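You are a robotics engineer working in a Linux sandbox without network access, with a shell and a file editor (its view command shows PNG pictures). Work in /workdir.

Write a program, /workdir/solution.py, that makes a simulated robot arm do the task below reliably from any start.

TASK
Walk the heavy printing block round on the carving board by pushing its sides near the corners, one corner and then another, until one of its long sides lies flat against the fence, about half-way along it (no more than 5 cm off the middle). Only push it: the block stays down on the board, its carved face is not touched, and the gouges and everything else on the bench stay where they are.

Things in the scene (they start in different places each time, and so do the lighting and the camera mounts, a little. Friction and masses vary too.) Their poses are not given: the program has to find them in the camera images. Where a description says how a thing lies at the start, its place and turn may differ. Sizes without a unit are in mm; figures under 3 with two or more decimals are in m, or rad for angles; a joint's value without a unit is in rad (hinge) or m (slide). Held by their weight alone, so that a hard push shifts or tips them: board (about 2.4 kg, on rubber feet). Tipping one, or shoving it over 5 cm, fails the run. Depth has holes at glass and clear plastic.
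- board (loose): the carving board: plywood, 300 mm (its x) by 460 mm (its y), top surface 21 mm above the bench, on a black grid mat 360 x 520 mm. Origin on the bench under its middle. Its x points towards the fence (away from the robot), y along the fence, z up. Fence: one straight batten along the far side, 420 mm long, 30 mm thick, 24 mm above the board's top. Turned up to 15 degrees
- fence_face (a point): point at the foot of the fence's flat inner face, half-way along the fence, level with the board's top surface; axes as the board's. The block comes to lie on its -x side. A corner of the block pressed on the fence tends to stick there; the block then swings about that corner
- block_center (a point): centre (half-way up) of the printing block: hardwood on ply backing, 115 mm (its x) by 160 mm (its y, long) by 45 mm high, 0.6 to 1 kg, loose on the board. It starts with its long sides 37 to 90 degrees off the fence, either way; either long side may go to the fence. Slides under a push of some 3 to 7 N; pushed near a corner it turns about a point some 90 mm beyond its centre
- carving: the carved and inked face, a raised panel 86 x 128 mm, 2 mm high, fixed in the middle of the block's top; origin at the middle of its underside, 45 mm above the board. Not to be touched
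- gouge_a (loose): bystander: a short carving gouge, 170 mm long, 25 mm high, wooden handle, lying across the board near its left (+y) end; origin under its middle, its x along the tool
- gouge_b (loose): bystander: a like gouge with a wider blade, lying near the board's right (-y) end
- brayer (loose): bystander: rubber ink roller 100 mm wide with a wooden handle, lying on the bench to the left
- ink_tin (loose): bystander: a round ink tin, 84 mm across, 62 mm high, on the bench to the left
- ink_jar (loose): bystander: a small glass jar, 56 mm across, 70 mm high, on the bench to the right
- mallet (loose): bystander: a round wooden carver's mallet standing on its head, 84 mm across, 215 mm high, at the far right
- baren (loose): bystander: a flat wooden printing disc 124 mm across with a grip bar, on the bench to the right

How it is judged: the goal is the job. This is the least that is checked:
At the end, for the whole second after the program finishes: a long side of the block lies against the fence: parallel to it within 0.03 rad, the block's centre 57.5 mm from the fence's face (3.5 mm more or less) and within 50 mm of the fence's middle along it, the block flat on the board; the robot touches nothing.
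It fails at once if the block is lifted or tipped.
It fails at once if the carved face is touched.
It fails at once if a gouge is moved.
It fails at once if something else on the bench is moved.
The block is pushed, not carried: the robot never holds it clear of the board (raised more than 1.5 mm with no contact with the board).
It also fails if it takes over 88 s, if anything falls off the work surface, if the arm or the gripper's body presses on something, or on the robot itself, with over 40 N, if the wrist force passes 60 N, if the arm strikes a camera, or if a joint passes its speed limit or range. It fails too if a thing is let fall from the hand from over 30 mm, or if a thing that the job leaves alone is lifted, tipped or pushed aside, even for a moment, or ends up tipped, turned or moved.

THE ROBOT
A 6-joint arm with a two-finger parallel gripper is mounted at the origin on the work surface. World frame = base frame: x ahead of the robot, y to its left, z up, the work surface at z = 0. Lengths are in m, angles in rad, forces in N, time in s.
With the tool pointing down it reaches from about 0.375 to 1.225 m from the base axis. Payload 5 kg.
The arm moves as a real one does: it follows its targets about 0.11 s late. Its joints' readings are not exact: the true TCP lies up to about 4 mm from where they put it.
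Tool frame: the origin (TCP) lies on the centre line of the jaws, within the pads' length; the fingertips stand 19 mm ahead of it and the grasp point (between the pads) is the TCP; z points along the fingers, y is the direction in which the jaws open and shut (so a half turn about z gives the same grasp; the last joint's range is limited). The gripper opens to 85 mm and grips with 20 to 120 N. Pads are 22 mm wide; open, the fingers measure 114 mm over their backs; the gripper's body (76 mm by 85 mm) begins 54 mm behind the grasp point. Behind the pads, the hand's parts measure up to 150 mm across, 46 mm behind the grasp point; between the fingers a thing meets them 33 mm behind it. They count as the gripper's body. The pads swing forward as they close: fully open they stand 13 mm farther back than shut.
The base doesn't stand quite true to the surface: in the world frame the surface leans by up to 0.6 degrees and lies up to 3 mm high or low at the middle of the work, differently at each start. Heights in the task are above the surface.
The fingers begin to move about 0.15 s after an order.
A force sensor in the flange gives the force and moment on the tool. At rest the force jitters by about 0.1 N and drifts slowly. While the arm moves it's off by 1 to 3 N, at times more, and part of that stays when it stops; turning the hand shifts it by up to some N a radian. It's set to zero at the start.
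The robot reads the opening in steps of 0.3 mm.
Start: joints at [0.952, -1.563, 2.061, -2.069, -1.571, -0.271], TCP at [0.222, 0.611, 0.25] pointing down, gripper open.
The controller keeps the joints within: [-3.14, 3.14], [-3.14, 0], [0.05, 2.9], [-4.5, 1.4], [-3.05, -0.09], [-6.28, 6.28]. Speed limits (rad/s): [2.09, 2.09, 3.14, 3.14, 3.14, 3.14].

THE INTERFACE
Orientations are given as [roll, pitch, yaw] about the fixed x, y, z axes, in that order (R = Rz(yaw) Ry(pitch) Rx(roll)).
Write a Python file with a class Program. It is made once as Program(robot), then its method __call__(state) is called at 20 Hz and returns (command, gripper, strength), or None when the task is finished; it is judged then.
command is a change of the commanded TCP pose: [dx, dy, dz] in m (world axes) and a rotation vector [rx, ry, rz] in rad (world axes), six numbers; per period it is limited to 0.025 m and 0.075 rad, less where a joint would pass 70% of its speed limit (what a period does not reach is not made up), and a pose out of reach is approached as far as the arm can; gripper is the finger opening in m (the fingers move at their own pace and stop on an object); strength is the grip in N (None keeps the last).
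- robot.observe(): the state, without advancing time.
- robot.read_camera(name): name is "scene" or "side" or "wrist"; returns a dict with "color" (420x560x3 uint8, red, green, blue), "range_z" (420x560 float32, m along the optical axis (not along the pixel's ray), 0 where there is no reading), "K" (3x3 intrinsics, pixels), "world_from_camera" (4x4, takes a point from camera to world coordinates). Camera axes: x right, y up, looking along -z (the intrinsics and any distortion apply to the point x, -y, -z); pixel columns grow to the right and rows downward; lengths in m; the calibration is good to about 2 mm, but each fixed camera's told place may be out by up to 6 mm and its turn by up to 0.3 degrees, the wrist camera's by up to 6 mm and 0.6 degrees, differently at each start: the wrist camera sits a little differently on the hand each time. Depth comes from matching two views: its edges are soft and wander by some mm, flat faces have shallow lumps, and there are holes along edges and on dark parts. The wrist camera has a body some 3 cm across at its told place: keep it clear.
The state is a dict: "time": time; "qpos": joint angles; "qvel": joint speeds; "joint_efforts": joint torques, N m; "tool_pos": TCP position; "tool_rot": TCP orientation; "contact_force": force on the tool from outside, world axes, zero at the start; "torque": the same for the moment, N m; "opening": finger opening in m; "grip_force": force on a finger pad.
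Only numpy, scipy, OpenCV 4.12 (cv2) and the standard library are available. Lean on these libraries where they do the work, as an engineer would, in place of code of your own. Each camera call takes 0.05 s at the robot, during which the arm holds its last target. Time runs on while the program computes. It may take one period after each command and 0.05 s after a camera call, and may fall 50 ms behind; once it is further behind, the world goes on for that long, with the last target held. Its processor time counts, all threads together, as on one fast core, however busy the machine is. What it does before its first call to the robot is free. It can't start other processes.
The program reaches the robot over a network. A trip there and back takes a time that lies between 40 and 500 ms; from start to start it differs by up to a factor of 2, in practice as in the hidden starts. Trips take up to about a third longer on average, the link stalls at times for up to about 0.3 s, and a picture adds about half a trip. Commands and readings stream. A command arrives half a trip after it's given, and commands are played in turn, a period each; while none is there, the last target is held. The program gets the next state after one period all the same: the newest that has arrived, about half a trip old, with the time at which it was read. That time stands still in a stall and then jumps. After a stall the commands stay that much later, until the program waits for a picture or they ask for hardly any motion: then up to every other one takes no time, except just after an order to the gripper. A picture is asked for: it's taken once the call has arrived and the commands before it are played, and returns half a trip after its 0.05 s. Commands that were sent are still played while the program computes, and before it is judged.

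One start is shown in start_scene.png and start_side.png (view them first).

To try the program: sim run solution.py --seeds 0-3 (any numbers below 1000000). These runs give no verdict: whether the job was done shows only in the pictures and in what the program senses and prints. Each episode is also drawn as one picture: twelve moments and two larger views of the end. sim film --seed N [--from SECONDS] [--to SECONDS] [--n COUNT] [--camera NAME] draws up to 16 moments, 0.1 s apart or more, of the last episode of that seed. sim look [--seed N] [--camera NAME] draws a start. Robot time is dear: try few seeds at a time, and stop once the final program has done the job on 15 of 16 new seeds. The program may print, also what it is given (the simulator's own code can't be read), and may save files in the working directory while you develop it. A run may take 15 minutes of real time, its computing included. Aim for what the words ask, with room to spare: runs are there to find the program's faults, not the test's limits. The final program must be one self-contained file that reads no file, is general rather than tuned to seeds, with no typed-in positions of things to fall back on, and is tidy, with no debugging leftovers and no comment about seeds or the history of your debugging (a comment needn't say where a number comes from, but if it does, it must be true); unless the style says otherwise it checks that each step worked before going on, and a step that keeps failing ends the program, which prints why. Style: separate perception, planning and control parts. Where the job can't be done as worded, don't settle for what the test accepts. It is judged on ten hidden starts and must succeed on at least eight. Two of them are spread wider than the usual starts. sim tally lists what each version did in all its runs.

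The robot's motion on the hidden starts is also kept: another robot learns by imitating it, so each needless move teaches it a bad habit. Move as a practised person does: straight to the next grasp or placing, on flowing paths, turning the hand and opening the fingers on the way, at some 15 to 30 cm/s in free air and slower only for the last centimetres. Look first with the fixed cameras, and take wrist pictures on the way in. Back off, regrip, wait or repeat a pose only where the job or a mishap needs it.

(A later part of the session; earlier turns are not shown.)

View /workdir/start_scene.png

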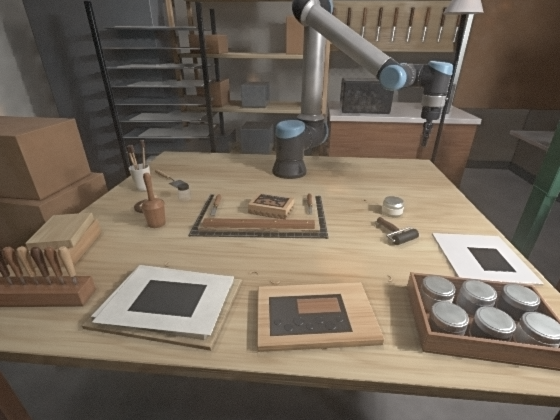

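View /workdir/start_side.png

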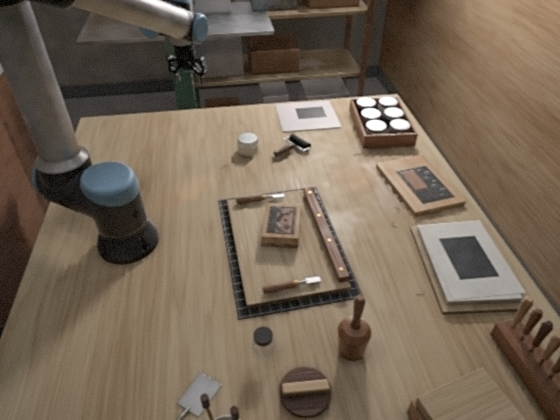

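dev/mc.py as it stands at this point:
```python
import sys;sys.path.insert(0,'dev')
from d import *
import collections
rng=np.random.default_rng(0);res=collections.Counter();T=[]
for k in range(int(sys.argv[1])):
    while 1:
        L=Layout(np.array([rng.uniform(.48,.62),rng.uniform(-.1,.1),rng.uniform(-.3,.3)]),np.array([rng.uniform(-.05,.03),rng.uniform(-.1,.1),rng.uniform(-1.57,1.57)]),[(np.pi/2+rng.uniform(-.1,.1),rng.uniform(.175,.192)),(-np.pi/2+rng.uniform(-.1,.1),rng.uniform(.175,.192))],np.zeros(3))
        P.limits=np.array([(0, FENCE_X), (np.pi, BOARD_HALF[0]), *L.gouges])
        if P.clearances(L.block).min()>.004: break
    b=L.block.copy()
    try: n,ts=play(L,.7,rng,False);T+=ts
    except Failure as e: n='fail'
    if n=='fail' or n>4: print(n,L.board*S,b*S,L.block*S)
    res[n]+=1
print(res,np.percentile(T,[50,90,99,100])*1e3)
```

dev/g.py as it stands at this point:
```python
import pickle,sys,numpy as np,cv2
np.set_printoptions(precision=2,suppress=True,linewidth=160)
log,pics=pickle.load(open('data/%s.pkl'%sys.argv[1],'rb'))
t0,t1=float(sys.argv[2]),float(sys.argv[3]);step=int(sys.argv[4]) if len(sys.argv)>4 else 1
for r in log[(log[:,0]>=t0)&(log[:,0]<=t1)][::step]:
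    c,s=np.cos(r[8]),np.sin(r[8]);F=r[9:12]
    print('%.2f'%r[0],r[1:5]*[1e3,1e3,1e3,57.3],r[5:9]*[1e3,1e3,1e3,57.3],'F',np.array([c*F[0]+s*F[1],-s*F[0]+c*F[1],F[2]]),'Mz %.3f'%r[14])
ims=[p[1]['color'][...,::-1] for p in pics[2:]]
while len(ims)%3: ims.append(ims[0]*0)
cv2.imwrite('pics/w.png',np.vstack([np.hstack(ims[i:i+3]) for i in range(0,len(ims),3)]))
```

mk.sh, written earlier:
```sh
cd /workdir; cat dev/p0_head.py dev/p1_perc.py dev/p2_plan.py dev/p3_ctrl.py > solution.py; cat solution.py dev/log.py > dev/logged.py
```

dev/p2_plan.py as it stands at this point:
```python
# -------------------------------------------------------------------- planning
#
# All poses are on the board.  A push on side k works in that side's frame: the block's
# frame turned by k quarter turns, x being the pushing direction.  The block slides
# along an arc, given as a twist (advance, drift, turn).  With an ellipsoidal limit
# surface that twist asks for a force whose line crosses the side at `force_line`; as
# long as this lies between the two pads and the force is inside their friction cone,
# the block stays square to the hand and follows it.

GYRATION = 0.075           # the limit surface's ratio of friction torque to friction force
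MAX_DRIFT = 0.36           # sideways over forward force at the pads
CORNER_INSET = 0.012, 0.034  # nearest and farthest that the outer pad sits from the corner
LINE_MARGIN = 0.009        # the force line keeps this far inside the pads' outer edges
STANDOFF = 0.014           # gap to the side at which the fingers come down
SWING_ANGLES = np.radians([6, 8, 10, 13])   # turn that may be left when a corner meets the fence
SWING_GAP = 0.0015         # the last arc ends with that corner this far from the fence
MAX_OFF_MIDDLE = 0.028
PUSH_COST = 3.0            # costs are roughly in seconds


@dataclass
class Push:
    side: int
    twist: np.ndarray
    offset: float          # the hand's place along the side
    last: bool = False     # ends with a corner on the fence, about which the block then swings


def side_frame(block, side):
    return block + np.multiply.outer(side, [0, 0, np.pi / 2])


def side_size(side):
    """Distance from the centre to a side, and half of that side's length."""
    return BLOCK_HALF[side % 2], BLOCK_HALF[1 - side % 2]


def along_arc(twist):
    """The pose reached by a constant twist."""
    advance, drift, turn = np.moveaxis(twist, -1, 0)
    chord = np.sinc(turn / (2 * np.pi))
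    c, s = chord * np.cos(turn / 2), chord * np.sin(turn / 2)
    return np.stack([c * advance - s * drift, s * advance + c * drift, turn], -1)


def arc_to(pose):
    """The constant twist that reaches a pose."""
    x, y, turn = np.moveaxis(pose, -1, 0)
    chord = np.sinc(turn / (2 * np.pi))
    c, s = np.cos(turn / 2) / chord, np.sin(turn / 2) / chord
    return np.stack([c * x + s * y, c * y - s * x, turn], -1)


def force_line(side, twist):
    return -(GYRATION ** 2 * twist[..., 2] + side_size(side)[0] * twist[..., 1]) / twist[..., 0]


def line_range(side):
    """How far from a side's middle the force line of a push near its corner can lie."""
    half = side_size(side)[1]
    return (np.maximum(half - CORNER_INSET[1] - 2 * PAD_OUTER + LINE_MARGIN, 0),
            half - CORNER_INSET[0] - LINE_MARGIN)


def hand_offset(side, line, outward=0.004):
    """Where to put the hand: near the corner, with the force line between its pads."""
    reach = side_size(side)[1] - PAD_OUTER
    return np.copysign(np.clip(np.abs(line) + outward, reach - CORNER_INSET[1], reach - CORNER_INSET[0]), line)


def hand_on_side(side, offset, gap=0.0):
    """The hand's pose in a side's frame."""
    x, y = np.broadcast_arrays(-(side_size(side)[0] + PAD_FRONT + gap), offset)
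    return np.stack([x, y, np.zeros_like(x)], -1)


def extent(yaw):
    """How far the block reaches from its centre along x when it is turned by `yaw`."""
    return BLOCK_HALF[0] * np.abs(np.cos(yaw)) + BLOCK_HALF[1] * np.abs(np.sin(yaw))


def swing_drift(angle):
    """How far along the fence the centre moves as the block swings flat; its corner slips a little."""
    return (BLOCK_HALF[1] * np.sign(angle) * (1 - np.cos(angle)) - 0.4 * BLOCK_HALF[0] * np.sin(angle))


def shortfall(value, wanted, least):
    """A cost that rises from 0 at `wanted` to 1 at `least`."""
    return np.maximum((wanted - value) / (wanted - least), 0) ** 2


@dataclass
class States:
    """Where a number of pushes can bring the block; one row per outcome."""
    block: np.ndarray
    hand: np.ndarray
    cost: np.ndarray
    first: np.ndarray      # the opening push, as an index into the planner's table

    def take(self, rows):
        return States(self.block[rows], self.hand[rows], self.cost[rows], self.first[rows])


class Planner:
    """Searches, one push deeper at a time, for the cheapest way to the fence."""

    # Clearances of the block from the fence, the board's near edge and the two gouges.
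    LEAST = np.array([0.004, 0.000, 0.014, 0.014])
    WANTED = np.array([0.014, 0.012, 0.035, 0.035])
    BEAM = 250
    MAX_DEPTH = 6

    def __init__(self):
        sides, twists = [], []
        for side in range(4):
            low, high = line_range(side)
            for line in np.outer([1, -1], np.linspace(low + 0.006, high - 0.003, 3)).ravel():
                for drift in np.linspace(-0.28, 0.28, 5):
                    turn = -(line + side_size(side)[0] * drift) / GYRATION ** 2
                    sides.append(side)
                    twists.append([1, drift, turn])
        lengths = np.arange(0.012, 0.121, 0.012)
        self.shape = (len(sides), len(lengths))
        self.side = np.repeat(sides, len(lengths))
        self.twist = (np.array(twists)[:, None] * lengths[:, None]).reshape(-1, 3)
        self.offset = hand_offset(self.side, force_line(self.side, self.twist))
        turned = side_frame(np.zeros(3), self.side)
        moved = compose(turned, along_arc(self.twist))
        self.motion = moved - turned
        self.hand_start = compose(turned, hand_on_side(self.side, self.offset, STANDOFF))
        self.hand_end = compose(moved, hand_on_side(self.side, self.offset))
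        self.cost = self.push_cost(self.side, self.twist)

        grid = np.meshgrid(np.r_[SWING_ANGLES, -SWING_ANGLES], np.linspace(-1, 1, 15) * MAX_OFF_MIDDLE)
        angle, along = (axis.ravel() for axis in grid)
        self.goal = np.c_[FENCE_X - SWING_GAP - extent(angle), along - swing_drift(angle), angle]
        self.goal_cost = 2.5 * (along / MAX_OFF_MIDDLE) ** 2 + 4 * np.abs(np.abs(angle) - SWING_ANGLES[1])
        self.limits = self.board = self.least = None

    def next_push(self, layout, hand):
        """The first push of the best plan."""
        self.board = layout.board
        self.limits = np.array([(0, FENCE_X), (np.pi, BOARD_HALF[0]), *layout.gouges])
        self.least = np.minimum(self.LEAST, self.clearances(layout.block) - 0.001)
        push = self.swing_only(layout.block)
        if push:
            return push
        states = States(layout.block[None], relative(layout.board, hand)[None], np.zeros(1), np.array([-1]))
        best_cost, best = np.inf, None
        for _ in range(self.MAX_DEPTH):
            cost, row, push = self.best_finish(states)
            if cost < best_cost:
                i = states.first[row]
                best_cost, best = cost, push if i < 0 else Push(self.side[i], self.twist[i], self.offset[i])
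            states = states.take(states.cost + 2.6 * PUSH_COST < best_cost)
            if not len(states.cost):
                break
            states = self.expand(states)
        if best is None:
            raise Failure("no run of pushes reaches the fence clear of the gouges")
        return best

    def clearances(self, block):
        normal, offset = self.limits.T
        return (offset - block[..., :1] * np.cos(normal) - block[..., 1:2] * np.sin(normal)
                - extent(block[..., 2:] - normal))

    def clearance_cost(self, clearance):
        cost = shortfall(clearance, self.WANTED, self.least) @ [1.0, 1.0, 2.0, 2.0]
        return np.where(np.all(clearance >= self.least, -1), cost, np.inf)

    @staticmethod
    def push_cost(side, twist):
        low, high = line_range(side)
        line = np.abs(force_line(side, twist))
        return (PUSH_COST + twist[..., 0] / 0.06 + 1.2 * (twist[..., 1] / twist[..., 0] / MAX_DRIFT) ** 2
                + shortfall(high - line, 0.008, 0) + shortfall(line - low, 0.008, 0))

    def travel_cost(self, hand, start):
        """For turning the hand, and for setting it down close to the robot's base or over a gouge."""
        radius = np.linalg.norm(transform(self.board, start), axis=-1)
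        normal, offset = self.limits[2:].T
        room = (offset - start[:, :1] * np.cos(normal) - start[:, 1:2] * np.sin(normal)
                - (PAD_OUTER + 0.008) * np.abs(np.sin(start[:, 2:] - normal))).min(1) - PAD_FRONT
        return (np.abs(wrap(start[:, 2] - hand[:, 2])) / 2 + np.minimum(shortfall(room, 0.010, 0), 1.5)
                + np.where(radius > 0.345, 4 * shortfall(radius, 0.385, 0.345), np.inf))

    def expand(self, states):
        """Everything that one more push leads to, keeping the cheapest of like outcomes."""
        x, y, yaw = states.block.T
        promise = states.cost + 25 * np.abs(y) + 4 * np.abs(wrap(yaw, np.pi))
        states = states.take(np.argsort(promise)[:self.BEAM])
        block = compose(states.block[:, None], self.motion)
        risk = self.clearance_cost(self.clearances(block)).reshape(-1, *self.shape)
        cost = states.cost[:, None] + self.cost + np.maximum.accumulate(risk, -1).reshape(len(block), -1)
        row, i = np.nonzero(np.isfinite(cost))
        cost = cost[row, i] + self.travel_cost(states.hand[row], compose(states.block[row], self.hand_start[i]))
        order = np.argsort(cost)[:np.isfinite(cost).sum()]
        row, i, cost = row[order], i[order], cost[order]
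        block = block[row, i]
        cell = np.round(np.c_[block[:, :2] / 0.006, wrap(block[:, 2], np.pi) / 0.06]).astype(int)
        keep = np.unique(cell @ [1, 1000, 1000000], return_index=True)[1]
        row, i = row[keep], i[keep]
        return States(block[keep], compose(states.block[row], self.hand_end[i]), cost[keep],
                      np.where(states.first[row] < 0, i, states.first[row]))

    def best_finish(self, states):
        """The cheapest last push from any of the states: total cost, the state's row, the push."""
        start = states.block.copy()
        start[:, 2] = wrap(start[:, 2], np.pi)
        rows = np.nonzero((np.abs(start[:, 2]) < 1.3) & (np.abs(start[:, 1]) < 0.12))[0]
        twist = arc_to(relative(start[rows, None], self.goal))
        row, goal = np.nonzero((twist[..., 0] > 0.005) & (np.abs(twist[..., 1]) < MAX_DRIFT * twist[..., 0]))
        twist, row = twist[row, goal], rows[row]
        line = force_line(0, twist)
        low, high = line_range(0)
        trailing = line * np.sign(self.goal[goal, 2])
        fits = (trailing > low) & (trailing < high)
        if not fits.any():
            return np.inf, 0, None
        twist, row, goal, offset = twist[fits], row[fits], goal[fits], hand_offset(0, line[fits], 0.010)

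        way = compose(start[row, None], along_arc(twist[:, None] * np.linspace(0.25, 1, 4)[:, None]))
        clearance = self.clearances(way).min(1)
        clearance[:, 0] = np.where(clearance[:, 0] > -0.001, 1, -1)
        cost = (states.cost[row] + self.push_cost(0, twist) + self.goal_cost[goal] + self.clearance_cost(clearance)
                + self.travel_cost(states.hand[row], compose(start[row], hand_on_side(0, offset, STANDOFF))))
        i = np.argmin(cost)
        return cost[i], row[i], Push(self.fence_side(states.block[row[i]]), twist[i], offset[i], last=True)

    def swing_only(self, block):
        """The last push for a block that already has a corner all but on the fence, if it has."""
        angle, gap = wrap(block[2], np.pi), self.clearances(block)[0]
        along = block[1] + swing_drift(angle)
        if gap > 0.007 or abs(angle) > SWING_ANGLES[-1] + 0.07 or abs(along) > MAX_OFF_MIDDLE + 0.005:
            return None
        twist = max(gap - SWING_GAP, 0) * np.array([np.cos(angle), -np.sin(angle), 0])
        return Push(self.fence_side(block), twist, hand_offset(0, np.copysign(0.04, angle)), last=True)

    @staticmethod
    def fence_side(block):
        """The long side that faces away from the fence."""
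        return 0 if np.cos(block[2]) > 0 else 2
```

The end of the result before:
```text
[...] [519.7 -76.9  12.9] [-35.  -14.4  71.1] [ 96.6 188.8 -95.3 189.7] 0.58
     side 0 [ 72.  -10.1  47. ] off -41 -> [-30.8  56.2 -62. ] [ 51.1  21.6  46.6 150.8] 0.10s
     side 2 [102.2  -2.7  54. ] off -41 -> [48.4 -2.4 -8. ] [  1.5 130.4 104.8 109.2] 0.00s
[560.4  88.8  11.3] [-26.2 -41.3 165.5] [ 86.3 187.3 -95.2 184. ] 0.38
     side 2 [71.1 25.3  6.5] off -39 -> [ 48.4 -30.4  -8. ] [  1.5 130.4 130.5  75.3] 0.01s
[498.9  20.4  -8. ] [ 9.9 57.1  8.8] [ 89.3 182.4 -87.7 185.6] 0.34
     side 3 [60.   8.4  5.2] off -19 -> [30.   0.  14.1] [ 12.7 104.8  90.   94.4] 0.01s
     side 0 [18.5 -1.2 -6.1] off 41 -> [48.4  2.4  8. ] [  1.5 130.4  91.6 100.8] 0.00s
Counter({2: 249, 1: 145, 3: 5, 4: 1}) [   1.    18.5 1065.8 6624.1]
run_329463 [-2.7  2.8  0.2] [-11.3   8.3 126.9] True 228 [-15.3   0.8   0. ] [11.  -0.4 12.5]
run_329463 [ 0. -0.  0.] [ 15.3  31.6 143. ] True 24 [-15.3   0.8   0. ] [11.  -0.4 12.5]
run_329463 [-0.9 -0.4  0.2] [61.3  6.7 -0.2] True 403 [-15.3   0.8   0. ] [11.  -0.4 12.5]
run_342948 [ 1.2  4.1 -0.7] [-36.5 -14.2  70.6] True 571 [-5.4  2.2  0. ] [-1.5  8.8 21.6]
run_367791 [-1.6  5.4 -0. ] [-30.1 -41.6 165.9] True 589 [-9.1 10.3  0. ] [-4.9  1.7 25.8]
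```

```bash
cd /workdir; python3 - <<'E'
s=open('dev/p2_plan.py').read()
s=s.replace("MAX_OFF_MIDDLE = 0.028","MAX_OFF_MIDDLE = 0.021").replace("np.linspace(-1, 1, 15)","np.linspace(-1, 1, 11)").replace("abs(along) > MAX_OFF_MIDDLE + 0.005","abs(along) > MAX_OFF_MIDDLE + 0.010")
s=s.replace("2.5 * (along /","2.0 * (along /")
s=s.replace('''        rows = np.nonzero((np.abs(start[:, 2]) < 1.3) & (np.abs(start[:, 1]) < 0.12))[0]
''','''        x, y, yaw = start.T
        run = FENCE_X - BLOCK_HALF[0] - x           # a rough test spares most of the exact ones
        rows = np.nonzero((np.abs(y - run * np.tan(yaw / 2)) < 0.5 * run + MAX_OFF_MIDDLE + 0.005)
                          & (run > 0.055 * np.abs(yaw)))[0]
        rows = rows[np.argsort(states.cost[rows])[:8 * self.BEAM]]
''').replace("BEAM = 250","BEAM = 120")
open('dev/p2_plan.py','w').write(s)
E
sed -i 's/ \* np.tan(yaw \/ 2)) </ * np.tan(-yaw \/ 2)) </; s/np.abs(y - run \* np.tan(-yaw \/ 2))/np.abs(y + run * np.tan(yaw \/ 2))/' dev/p2_plan.py; grep -n "np.tan" dev/p2_plan.py
sh dev/mk.sh; export OMP_NUM_THREADS=1 OPENBLAS_NUM_THREADS=1; python3 dev/mc.py 600; sim run dev/logged.py --seeds 0-2
```

```text
213:        rows = np.nonzero((np.abs(y + run * np.tan(yaw / 2)) < 0.5 * run + MAX_OFF_MIDDLE + 0.005)
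Counter({2: 377, 1: 218, 3: 5}) [  1.   14.7 100.5 120.7]
seed 0: ran (14.42 s, 0.55 s of it while the program computed)
  peaks (forces smoothed over 0.04 s; joint_speed as a share of its limit): {'wrist_N': 14.23, 'joint_speed': 0.47}
  printed:
    t0.0 plan from [ -1.9 -49.3 -41.7] side 3 [60.  -8.4 27.3] off -19  cpu 0.01
       look exp [ -1.9 -49.3 -41.7] got [ -1.8 -51.4 -40.9] dboard [2.7 3.6 0.1] fence True clear [ 24.   52.3 141.9  42.6] cpu 0.45 (array([ 2.9, -1.1,  3.1]), array([-11. ,  -1.2,  -0. ]))
    t4.1 plan from [ -1.8 -51.4 -40.9] side 3 [60.  -8.4 27.3] off -19  cpu 0.01
       look exp [ 32.8  -2.4 -13.6] got [ 29.3  -2.8 -13.5] dboard [ 1.7  0.  -0.2] fence True clear [ 14.1 104.7 101.3 100.8] cpu 0.06 
    t7.0 plan from [ 29.3  -2.8 -13.5] side 2 [19.5 -0.2  5.5] off -37 LAST cpu 0.00
       press True t 10.6+1.2 cmd 1.5 meas 0.9 F0 [  4.7 -11.8   2.3] F [  1.5 -11.5   5.4]
       look exp [60.5 -4.2  0. ] got [61.  1.  0.] dboard [-2.7 -0.4  0.1] fence True clear [ -0.6 153.5  99.9 113.5] cpu 0.08 
    Done: the block lies -0.5 mm from the fence, 0.000 rad off it, 1 mm off its middle
    run_360339 t 12.7667
seed 1: ran (11.58 s, 0.48 s of it while the program computed)
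  peaks (forces smoothed over 0.04 s; joint_speed as a share of its limit): {'wrist_N': 14.01, 'joint_speed': 0.32}
  printed:
    t0.0 plan from [ 14.9 -18.7  -1.8] side 2 [35.4 10.7 -4.2] off -19 LAST cpu 0.00
       look exp [ 14.9 -18.7  -1.8] got [ 15.  -20.7  -1.7] dboard [-1.3  3.6  0.3] fence True clear [ 43.2 105.1 125.4  86.5] cpu 0.16 (array([2.9, 4.7, 1.9]), array([-8. ,  6.9,  0. ]))
    t3.9 plan from [ 15.  -20.7  -1.7] side 2 [35.5  8.5 -4.3] off -19 LAST cpu 0.00
       press True t 6.5+2.4 cmd 3.2 meas 2.6 F0 [-12.7  -1.7   3.6] F [-16.5  -2.8   6.6]
       look exp [ 60.5 -12.6   0. ] got [61.6 -9.6 -0.2] dboard [0.6 0.5 0.1] fence True clear [ -1.4 153.7 118.6  96.3] cpu 0.07 
    Done: the block lies -1.1 mm from the fence, -0.004 rad off it, -10 mm off its middle
    run_368426 t 9.9833
seed 2: ran (15.18 s, 0.54 s of it while the program computed)
  peaks (forces smoothed over 0.04 s; joint_speed as a share of its limit): {'wrist_N': 9.79, 'joint_speed': 0.49}
  printed:
    t0.0 plan from [-34.1  12.2  46.7] side 3 [48.   0.  -9.7] off 19  cpu 0.01
       look exp [-34.1  12.2  46.7] got [-35.6  12.   46.4] dboard [-2.5 -5.  -0.5] fence True clear [56.1 16.8 77.8 99.9] cpu 0.15 (array([ 6.1, -1. , -0.3]), array([12.3,  4.7,  0. ]))
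    t3.3 plan from [-35.6  12.   46.4] side 3 [36.   0.  -7.2] off 19  cpu 0.01
       look exp [-11.2 -14.4  39.1] got [-11.  -15.4  39.2] dboard [ 0. -0. -0.] fence True clear [ 33.9  43.9 100.4  70.5] cpu 0.06 
    t5.3 plan from [-11.  -15.4  39.2] side 0 [ 64.   -3.6 -31.2] off 41 LAST cpu 0.00
       press True t 10.0+2.5 cmd 3.3 meas 2.5 F0 [-5.5 -0.3 -0.9] F [-8.6  0.7  2.2]
       look exp [60.5  4.2  0. ] got [61.2  0.1 -0. ] dboard [1.9 0.  0. ] fence True clear [ -0.7 153.7  91.2 100. ] cpu 0.07 
    Done: the block lies -0.7 mm from the fence, -0.000 rad off it, 0 mm off its middle
    run_354126 t 13.5583
seed 0 drawn, picture: /workdir/pics/film_15_0.png
seed 1 drawn, picture: /workdir/pics/film_15_1.png
seed 2 drawn, picture: /workdir/pics/film_15_2.png
3 run
```

```bash
cd /workdir; sed -i 's/precision=2/precision=1/' dev/g.py; python3 dev/g.py run_368426 4.9 9.2 2; echo; python3 dev/g.py run_360339 7.4 12.2 2; echo; python3 dev/g.py run_354126 7.5 11 2
```

View /workdir/pics/film_15_1.png

```text
4.90 [511.2 -94.5  62.4  -2.8] [510.1 -94.6 101.4  -2.8] F [-8.7 -0.1  0.3] Mz -0.040
4.99 [515.2 -94.7  55.9  -2.8] [510.  -94.5  85.2  -2.8] F [-8.9 -1.1  0.4] Mz -0.042
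5.10 [520.7 -94.8  53.7  -2.8] [510.4 -94.5  70.5  -2.8] F [-8.6  0.5 -0.4] Mz -0.044
5.19 [525.9 -94.2  53.3  -3.1] [512.2 -94.5  61.4  -2.8] F [-8.8 -0.6  0.8] Mz -0.038
5.29 [531.4 -92.6  53.2  -3.7] [516.4 -94.7  55.9  -2.8] F [-9.4 -0.9 -0.3] Mz -0.041
5.39 [537.1 -90.8  53.2  -4.4] [521.7 -94.6  53.9  -2.9] F [-9.4 -0.7 -0.7] Mz -0.049
5.49 [542.9 -89.   53.1  -5.1] [526.9 -93.7  53.3  -3.3] F [-13.6  -1.3   5.7] Mz 0.025
5.59 [548.6 -87.3  53.1  -5.8] [532.1 -92.3  53.2  -3.9] F [-14.4  -1.3   6.2] Mz 0.010
5.70 [554.4 -85.8  53.   -6.2] [538.2 -90.5  53.2  -4.6] F [-14.5  -2.2   5.3] Mz -0.007
5.79 [559.7 -85.2  53.   -4.6] [543.4 -88.9  53.1  -5.2] F [-14.3  -2.    5.1] Mz -0.007
5.89 [563.7 -85.4  53.   -1.9] [549.2 -87.2  53.1  -5.8] F [-14.7  -1.9   5. ] Mz -0.029
6.00 [566.  -85.7  52.9  -0.5] [555.3 -85.9  53.   -5.6] F [-14.3  -3.8   4. ] Mz -0.172
6.10 [567.4 -85.7  52.9  -0.3] [560.3 -85.5  53.   -3.8] F [-12.9  -1.7   3.5] Mz -0.171
6.19 [568.1 -85.8  52.9  -0.3] [563.6 -85.6  53.   -1.8] F [-12.4  -1.    2.8] Mz -0.169
6.30 [568.5 -85.8  52.9  -0.3] [566.  -85.8  52.9  -0.6] F [-12.5  -1.6   3.1] Mz -0.164
6.39 [568.5 -85.8  52.9  -0.3] [567.2 -85.8  52.9  -0.4] F [-13.   -1.4   3.7] Mz -0.170
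6.50 [568.6 -85.8  52.9  -0.3] [568.  -85.9  52.9  -0.3] F [-12.7  -1.7   3.6] Mz -0.172
6.59 [568.7 -85.8  52.9  -0.3] [568.3 -85.9  52.9  -0.3] F [-12.6  -1.5   3.5] Mz -0.172
6.70 [568.9 -85.8  52.9  -0.3] [568.4 -85.9  52.9  -0.3] F [-12.8  -1.7   3.7] Mz -0.169
6.80 [569.  -85.8  52.9  -0.3] [568.5 -85.9  52.9  -0.3] F [-12.8  -1.4   3.2] Mz -0.171
6.90 [569.1 -85.8  52.9  -0.3] [568.6 -85.9  52.9  -0.3] F [-12.8  -1.5   3.6] Mz -0.162
7.00 [569.2 -85.8  52.9  -0.3] [568.7 -85.9  52.9  -0.3] F [-12.6  -1.4   3.7] Mz -0.169
7.10 [569.4 -85.8  52.9  -0.3] [568.9 -85.9  52.9  -0.3] F [-12.6  -1.7   3.6] Mz -0.172
7.19 [569.5 -85.8  52.9  -0.3] [569.  -85.9  52.9  -0.3] F [-13.1  -1.5   3.9] Mz -0.168
7.30 [569.6 -85.8  52.9  -0.3] [569.1 -85.9  52.9  -0.3] F [-12.8  -1.8   3.3] Mz -0.177
7.40 [569.8 -85.8  52.9  -0.3] [569.3 -85.9  52.9  -0.3] F [-12.4  -1.7   3.7] Mz -0.173
7.50 [569.9 -85.8  52.9  -0.3] [569.4 -85.9  52.9  -0.3] F [-12.8  -1.5   4. ] Mz -0.173
7.59 [570.  -85.8  52.9  -0.3] [569.5 -85.9  52.9  -0.3] F [-12.9  -1.8   3.7] Mz -0.172
7.70 [570.2 -85.8  52.9  -0.3] [569.7 -85.9  52.9  -0.3] F [-12.5  -1.9   3.7] Mz -0.173
7.78 [570.3 -85.8  52.9  -0.3] [569.8 -85.9  52.9  -0.3] F [-12.8  -2.    3.7] Mz -0.176
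7.90 [570.4 -85.8  52.9  -0.3] [569.9 -85.9  52.9  -0.3] F [-12.7  -1.7   3.8] Mz -0.170
7.99 [570.5 -85.8  52.9  -0.3] [570.  -85.9  52.9  -0.3] F [-12.7  -1.7   4.5] Mz -0.182
8.09 [570.7 -85.8  52.9  -0.3] [570.1 -85.9  52.9  -0.3] F [-13.1  -2.2   4.4] Mz -0.196
8.19 [570.8 -85.8  52.9  -0.3] [570.3 -85.9  52.9  -0.3] F [-13.2  -1.8   4. ] Mz -0.188
8.29 [570.9 -85.8  52.9  -0.3] [570.4 -85.9  52.9  -0.3] F [-13.3  -2.1   4.3] Mz -0.196
8.40 [571.1 -85.8  52.9  -0.3] [570.5 -85.9  52.9  -0.3] F [-12.8  -2.5   4.1] Mz -0.193
8.50 [571.2 -85.8  52.9  -0.3] [570.7 -85.9  52.9  -0.3] F [-12.6  -2.6   4. ] Mz -0.196
8.59 [571.3 -85.8  52.9  -0.3] [570.8 -85.9  52.9  -0.3] F [-13.   -2.7   3.8] Mz -0.201
8.70 [571.5 -85.8  52.9  -0.3] [570.9 -86.   52.9  -0.3] F [-13.4  -2.7   3.8] Mz -0.201
8.80 [571.6 -85.8  52.9  -0.3] [571.1 -86.   52.9  -0.3] F [-13.6  -2.8   3.6] Mz -0.202
8.89 [571.7 -85.8  52.9  -0.3] [571.1 -86.   52.9  -0.3] F [-15.1  -3.4   5.6] Mz -0.249
8.99 [570.2 -85.8  54.   -0.3] [571.2 -86.   52.9  -0.3] F [-17.3  -2.7   7.2] Mz -0.306
9.09 [564.9 -85.7  61.4  -0.3] [571.2 -86.   52.9  -0.3] F [-19.4  -3.    9.2] Mz -0.354
9.19 [559.7 -85.7  77.3  -0.3] [571.  -86.   53.   -0.3] F [-10.9  -3.1  -0.1] Mz -0.144

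7.41 [ 555.5 -124.6   73.8   62.7] [ 557.4 -121.5   70.6   62.6] F [-4.  -0.4  3.8] Mz -0.005
7.52 [ 552.5 -130.1   85.3   62.5] [ 557.4 -121.5   70.6   62.6] F [-3.1 -1.1  2.8] Mz -0.010
7.62 [ 549.8 -131.   102.4   60.7] [ 556.8 -122.1   71.    62.7] F [ 0.9 -1.  -1. ] Mz -0.005
7.72 [ 546.1 -125.2  116.    55.6] [ 554.9 -125.3   75.4   62.6] F [ 1.4 -1.1 -2. ] Mz -0.012
7.82 [ 541.2 -116.4  123.2   48.2] [ 552.3 -129.5   87.    62.2] F [ 0.9 -1.5 -1.6] Mz 0.001
7.91 [ 536.  -107.3  126.6   40.4] [ 549.9 -129.8  101.3   60.2] F [ 1.2 -1.1  1.1] Mz -0.010
8.02 [530.8 -98.1 128.4  32.7] [ 546.1 -124.4  115.3   54.8] F [-0.7 -3.3  0.1] Mz -0.012
8.11 [525.6 -88.9 129.4  25. ] [ 541.9 -117.3  122.    48.8] F [ 0.8 -4.1  1. ] Mz -0.028
8.21 [520.4 -79.7 129.7  17.2] [ 536.8 -108.4  126.    41.3] F [ 1.3 -3.   1. ] Mz -0.032
8.31 [515.2 -70.6 129.5   9.5] [531.5 -99.2 128.1  33.7] F [ 2.4 -6.6 -0.1] Mz -0.044
8.41 [510.1 -61.4 128.7   1.8] [526.3 -90.1 129.2  25.9] F [ 3.8 -7.6  0.5] Mz -0.062
8.52 [504.9 -52.2 126.9  -6. ] [520.7 -80.1 129.6  17.6] F [ 4.8 -6.7 -0.1] Mz -0.067
8.60 [499.7 -43.1 123.5 -13.7] [516.4 -72.5 129.5  11.1] F [ 6.8 -9.1 -0.7] Mz -0.090
8.72 [494.8 -34.4 116.  -21. ] [510.7 -62.4 128.7   2.6] F [ 8.5 -9.6  1.8] Mz -0.104
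8.82 [491.6 -28.7 102.  -25.8] [505.6 -53.4 127.   -5. ] F [ 9.4 -8.6 -1.3] Mz -0.117
8.92 [490.6 -26.9  85.1 -27.3] [500.5 -44.3 123.5 -12.7] F [10.1 -9.3  1.8] Mz -0.127
9.01 [490.8 -27.   71.  -27.4] [496.2 -36.5 117.  -19.3] F [12.1 -8.7  2.4] Mz -0.143
9.12 [492.8 -28.   61.4 -27.4] [492.6 -30.  103.2 -24.7] F [12.2 -9.4  1.6] Mz -0.143
9.22 [497.  -30.2  56.8 -27.4] [491.1 -27.6  87.4 -26.7] F [13.  -9.8 -0.8] Mz -0.146
9.31 [501.7 -33.   55.5 -27.2] [490.9 -27.1  74.3 -27.3] F [13.4 -9.3 -0.8] Mz -0.158
9.42 [506.  -36.2  55.3 -26.4] [492.7 -28.   63.2 -27.4] F [12.9 -8.7  0.1] Mz -0.149
9.45 [510.4 -40.1  55.2 -25.1] [493.7 -28.6  60.9 -27.4] F [12.9 -8.3  0.2] Mz -0.145
9.62 [515.  -44.   55.2 -23.7] [501.  -32.6  55.9 -27.1] F [14.3 -8.1  0.3] Mz -0.139
9.72 [519.7 -47.6  55.1 -21.6] [504.7 -35.3  55.3 -26.5] F [ 8.2 -8.9  3.3] Mz -0.051
9.82 [524.7 -50.4  55.1 -18. ] [509.  -38.9  55.2 -25.4] F [ 8.8 -8.   4.1] Mz -0.051
9.91 [528.9 -52.2  55.  -14.5] [513.1 -42.4  55.2 -24.2] F [ 7.8 -8.3  3.8] Mz -0.080
10.01 [531.7 -53.2  55.  -13.2] [517.8 -46.1  55.1 -22.3] F [ 7.7 -9.2  2. ] Mz -0.199
10.12 [533.4 -53.6  55.  -13.1] [523.1 -49.5  55.1 -19. ] F [ 9.8 -9.9  1.6] Mz -0.226
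10.20 [534.4 -53.8  55.  -13.1] [526.8 -51.3  55.  -16.1] F [ 7.9 -9.8  1.5] Mz -0.216
10.31 [535.  -54.   55.  -13.1] [530.5 -52.8  55.  -13.9] F [  8.1 -10.9   2.1] Mz -0.217
10.40 [535.2 -54.   55.  -13.1] [532.4 -53.4  55.  -13.3] F [  7.3 -10.1   2. ] Mz -0.215
10.52 [535.3 -54.   55.  -13.1] [533.9 -53.8  54.9 -13.1] F [  7.5 -10.4   1.9] Mz -0.216
10.61 [535.4 -54.1  55.  -13.1] [534.6 -54.   54.9 -13.1] F [  7.5 -10.9   1.9] Mz -0.217
10.72 [535.5 -54.1  55.  -13.1] [535.  -54.1  54.9 -13.1] F [  7.6 -10.6   2.5] Mz -0.218
10.82 [535.6 -54.1  55.  -13.1] [535.1 -54.1  54.9 -13.1] F [  7.5 -10.3   1.8] Mz -0.210
10.92 [535.8 -54.2  55.  -13.1] [535.2 -54.1  54.9 -13.1] F [  7.6 -10.5   2.2] Mz -0.219
11.01 [535.9 -54.2  55.  -13.1] [535.3 -54.1  54.9 -13.1] F [  7.5 -10.5   2. ] Mz -0.212
11.12 [536.  -54.2  55.  -13.1] [535.4 -54.2  54.9 -13.1] F [  7.2 -10.8   2. ] Mz -0.215
11.22 [536.2 -54.3  55.  -13.1] [535.6 -54.2  54.9 -13.1] F [  7.  -10.4   1.3] Mz -0.219
11.32 [536.3 -54.3  55.  -13.1] [535.7 -54.2  54.9 -13.1] F [  7.1 -10.9   1.7] Mz -0.215
11.42 [536.4 -54.3  55.  -13.1] [535.8 -54.3  54.9 -13.1] F [  7.3 -11.2   1.9] Mz -0.217
11.51 [536.5 -54.3  55.  -13.1] [535.9 -54.3  54.9 -13.1] F [  7.4 -10.6   1.7] Mz -0.219
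11.62 [536.7 -54.4  55.  -13.1] [536.  -54.3  54.9 -13.1] F [  5.8 -10.9   2.9] Mz -0.254
11.71 [536.4 -54.3  55.2 -13.1] [536.1 -54.3  54.9 -13.1] F [  4.  -10.9   5.4] Mz -0.304
11.82 [533.1 -53.5  58.7 -13.1] [536.1 -54.3  54.9 -13.1] F [  2.1 -11.3   7.2] Mz -0.366
11.91 [527.1 -52.2  70.6 -13.1] [536.2 -54.4  54.9 -13.1] F [ -0.3 -11.4  10. ] Mz -0.419
12.00 [524.5 -51.5  88.9 -13.1] [536.  -54.3  55.  -13.1] F [  7.5 -10.8   0.1] Mz -0.231
12.11 [528.  -52.4 107.9 -13.1] [534.  -53.8  57.7 -13.1] F [11.7 -9.  -1.1] Mz -0.123

7.52 [499.1  34.5  52.3  27. ] [490.6  30.1  73.9  26.8] F [-1.1 -0.9 -0.6] Mz -0.029
7.62 [503.5  37.6  51.9  26.2] [491.6  30.7  62.4  27. ] F [-2.4 -1.6  0.4] Mz -0.030
7.71 [507.6  41.4  51.9  24.6] [494.4  32.1  55.9  27. ] F [-2.7 -0.7 -1. ] Mz -0.033
7.82 [511.8  45.6  52.   22.6] [499.2  34.7  52.7  26.8] F [-2.8 -0.5  0.3] Mz -0.040
7.91 [516.2  49.7  52.   20.6] [503.2  37.6  52.1  26.1] F [-10.3  -0.8   4.5] Mz 0.180
8.02 [520.8  53.6  52.1  18.6] [507.6  41.7  51.9  24.4] F [-5.7 -0.8  2.4] Mz -0.075
8.12 [525.4  57.4  52.1  16.6] [511.9  45.7  51.9  22.5] F [-5.3 -0.6  3. ] Mz -0.062
8.21 [530.2  61.   52.2  14.6] [515.9  49.5  51.9  20.7] F [-6.3 -0.7  1. ] Mz -0.059
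8.32 [535.1  64.4  52.3  12.5] [520.7  53.7  52.   18.5] F [-5.3 -0.7  0.8] Mz -0.056
8.41 [540.2  67.7  52.3  10.5] [525.   57.2  52.   16.7] F [-4.4 -1.3  0.2] Mz -0.050
8.52 [545.3  70.7  52.4   8.5] [530.2  61.1  52.   14.5] F [-5.2 -1.7 -0.3] Mz -0.057
8.62 [550.6  73.6  52.4   6.5] [535.1  64.5  52.1  12.5] F [-5.5 -1.6 -1.9] Mz -0.062
8.72 [555.9  76.3  52.5   4.5] [540.1  67.8  52.1  10.4] F [-4.4 -1.4 -2.1] Mz -0.054
8.80 [561.4  78.8  52.5   2.5] [544.4  70.3  52.2   8.8] F [-4.7 -1.6 -0.7] Mz -0.046
8.92 [566.9  81.1  52.6   0.4] [550.5  73.7  52.2   6.4] F [-5.2 -1.4 -2. ] Mz -0.054
9.00 [572.5  83.2  52.6  -1.6] [554.9  76.   52.2   4.7] F [-6.  -1.2 -1.5] Mz -0.055
9.12 [578.3  84.8  52.7  -4.3] [561.3  78.9  52.3   2.4] F [-4.7 -1.6 -1.2] Mz -0.056
9.22 [583.9  85.3  52.7  -8.1] [566.8  81.2  52.3   0.4] F [-4.3 -1.4 -3.4] Mz -0.053
9.31 [588.5  85.   52.7 -11.5] [571.9  83.1  52.4  -1.6] F [-4.4 -1.2 -1.7] Mz -0.025
9.42 [591.5  84.6  52.7 -12.8] [578.1  84.7  52.4  -4.7] F [-5.5 -0.6 -1.4] Mz 0.009
9.52 [593.2  84.2  52.7 -12.9] [583.6  85.2  52.5  -8.3] F [-5.1 -1.9 -1.9] Mz 0.013
9.60 [594.3  84.   52.7 -12.9] [587.4  85.1  52.5 -10.8] F [-3.9 -2.1 -2.1] Mz 0.009
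9.62 [594.9  83.9  52.7 -12.9] [588.1  85.1  52.5 -11.2] F [-4.9 -1.3 -1.9] Mz 0.010
9.82 [595.1  83.8  52.7 -12.9] [592.6  84.4  52.5 -12.8] F [-5.2 -1.2 -2.1] Mz 0.004
9.91 [595.2  83.8  52.7 -12.9] [593.2  84.3  52.5 -12.9] F [-5.4 -1.6 -0.9] Mz 0.015
10.01 [595.3  83.8  52.7 -12.9] [594.   84.1  52.5 -12.9] F [-5.3 -1.2 -1. ] Mz 0.011
10.11 [595.4  83.8  52.7 -12.9] [594.6  84.   52.5 -12.9] F [-5.  -1.2 -1.6] Mz 0.009
10.20 [595.5  83.8  52.7 -12.9] [594.8  84.   52.5 -12.9] F [-5.2 -1.4 -1.1] Mz 0.013
10.32 [595.7  83.7  52.7 -12.9] [595.   83.9  52.5 -12.9] F [-5.  -1.  -1.8] Mz 0.017
10.42 [595.8  83.7  52.7 -12.9] [595.1  83.9  52.5 -12.9] F [-5.4 -1.  -1.2] Mz 0.018
10.52 [595.9  83.7  52.7 -12.9] [595.2  83.9  52.5 -12.9] F [-4.9 -1.2 -1.7] Mz 0.013
10.62 [596.   83.6  52.7 -12.9] [595.4  83.8  52.5 -12.9] F [-5.2 -1.3 -1.3] Mz 0.018
10.70 [596.2  83.6  52.7 -12.9] [595.5  83.8  52.5 -12.9] F [-4.7 -0.7 -1.4] Mz 0.023
10.81 [596.3  83.6  52.7 -12.9] [595.6  83.8  52.5 -12.9] F [-5.1 -0.7 -1.3] Mz 0.024
10.91 [596.4  83.5  52.7 -12.9] [595.7  83.8  52.5 -12.9] F [-4.9 -1.6 -1.5] Mz 0.020
```

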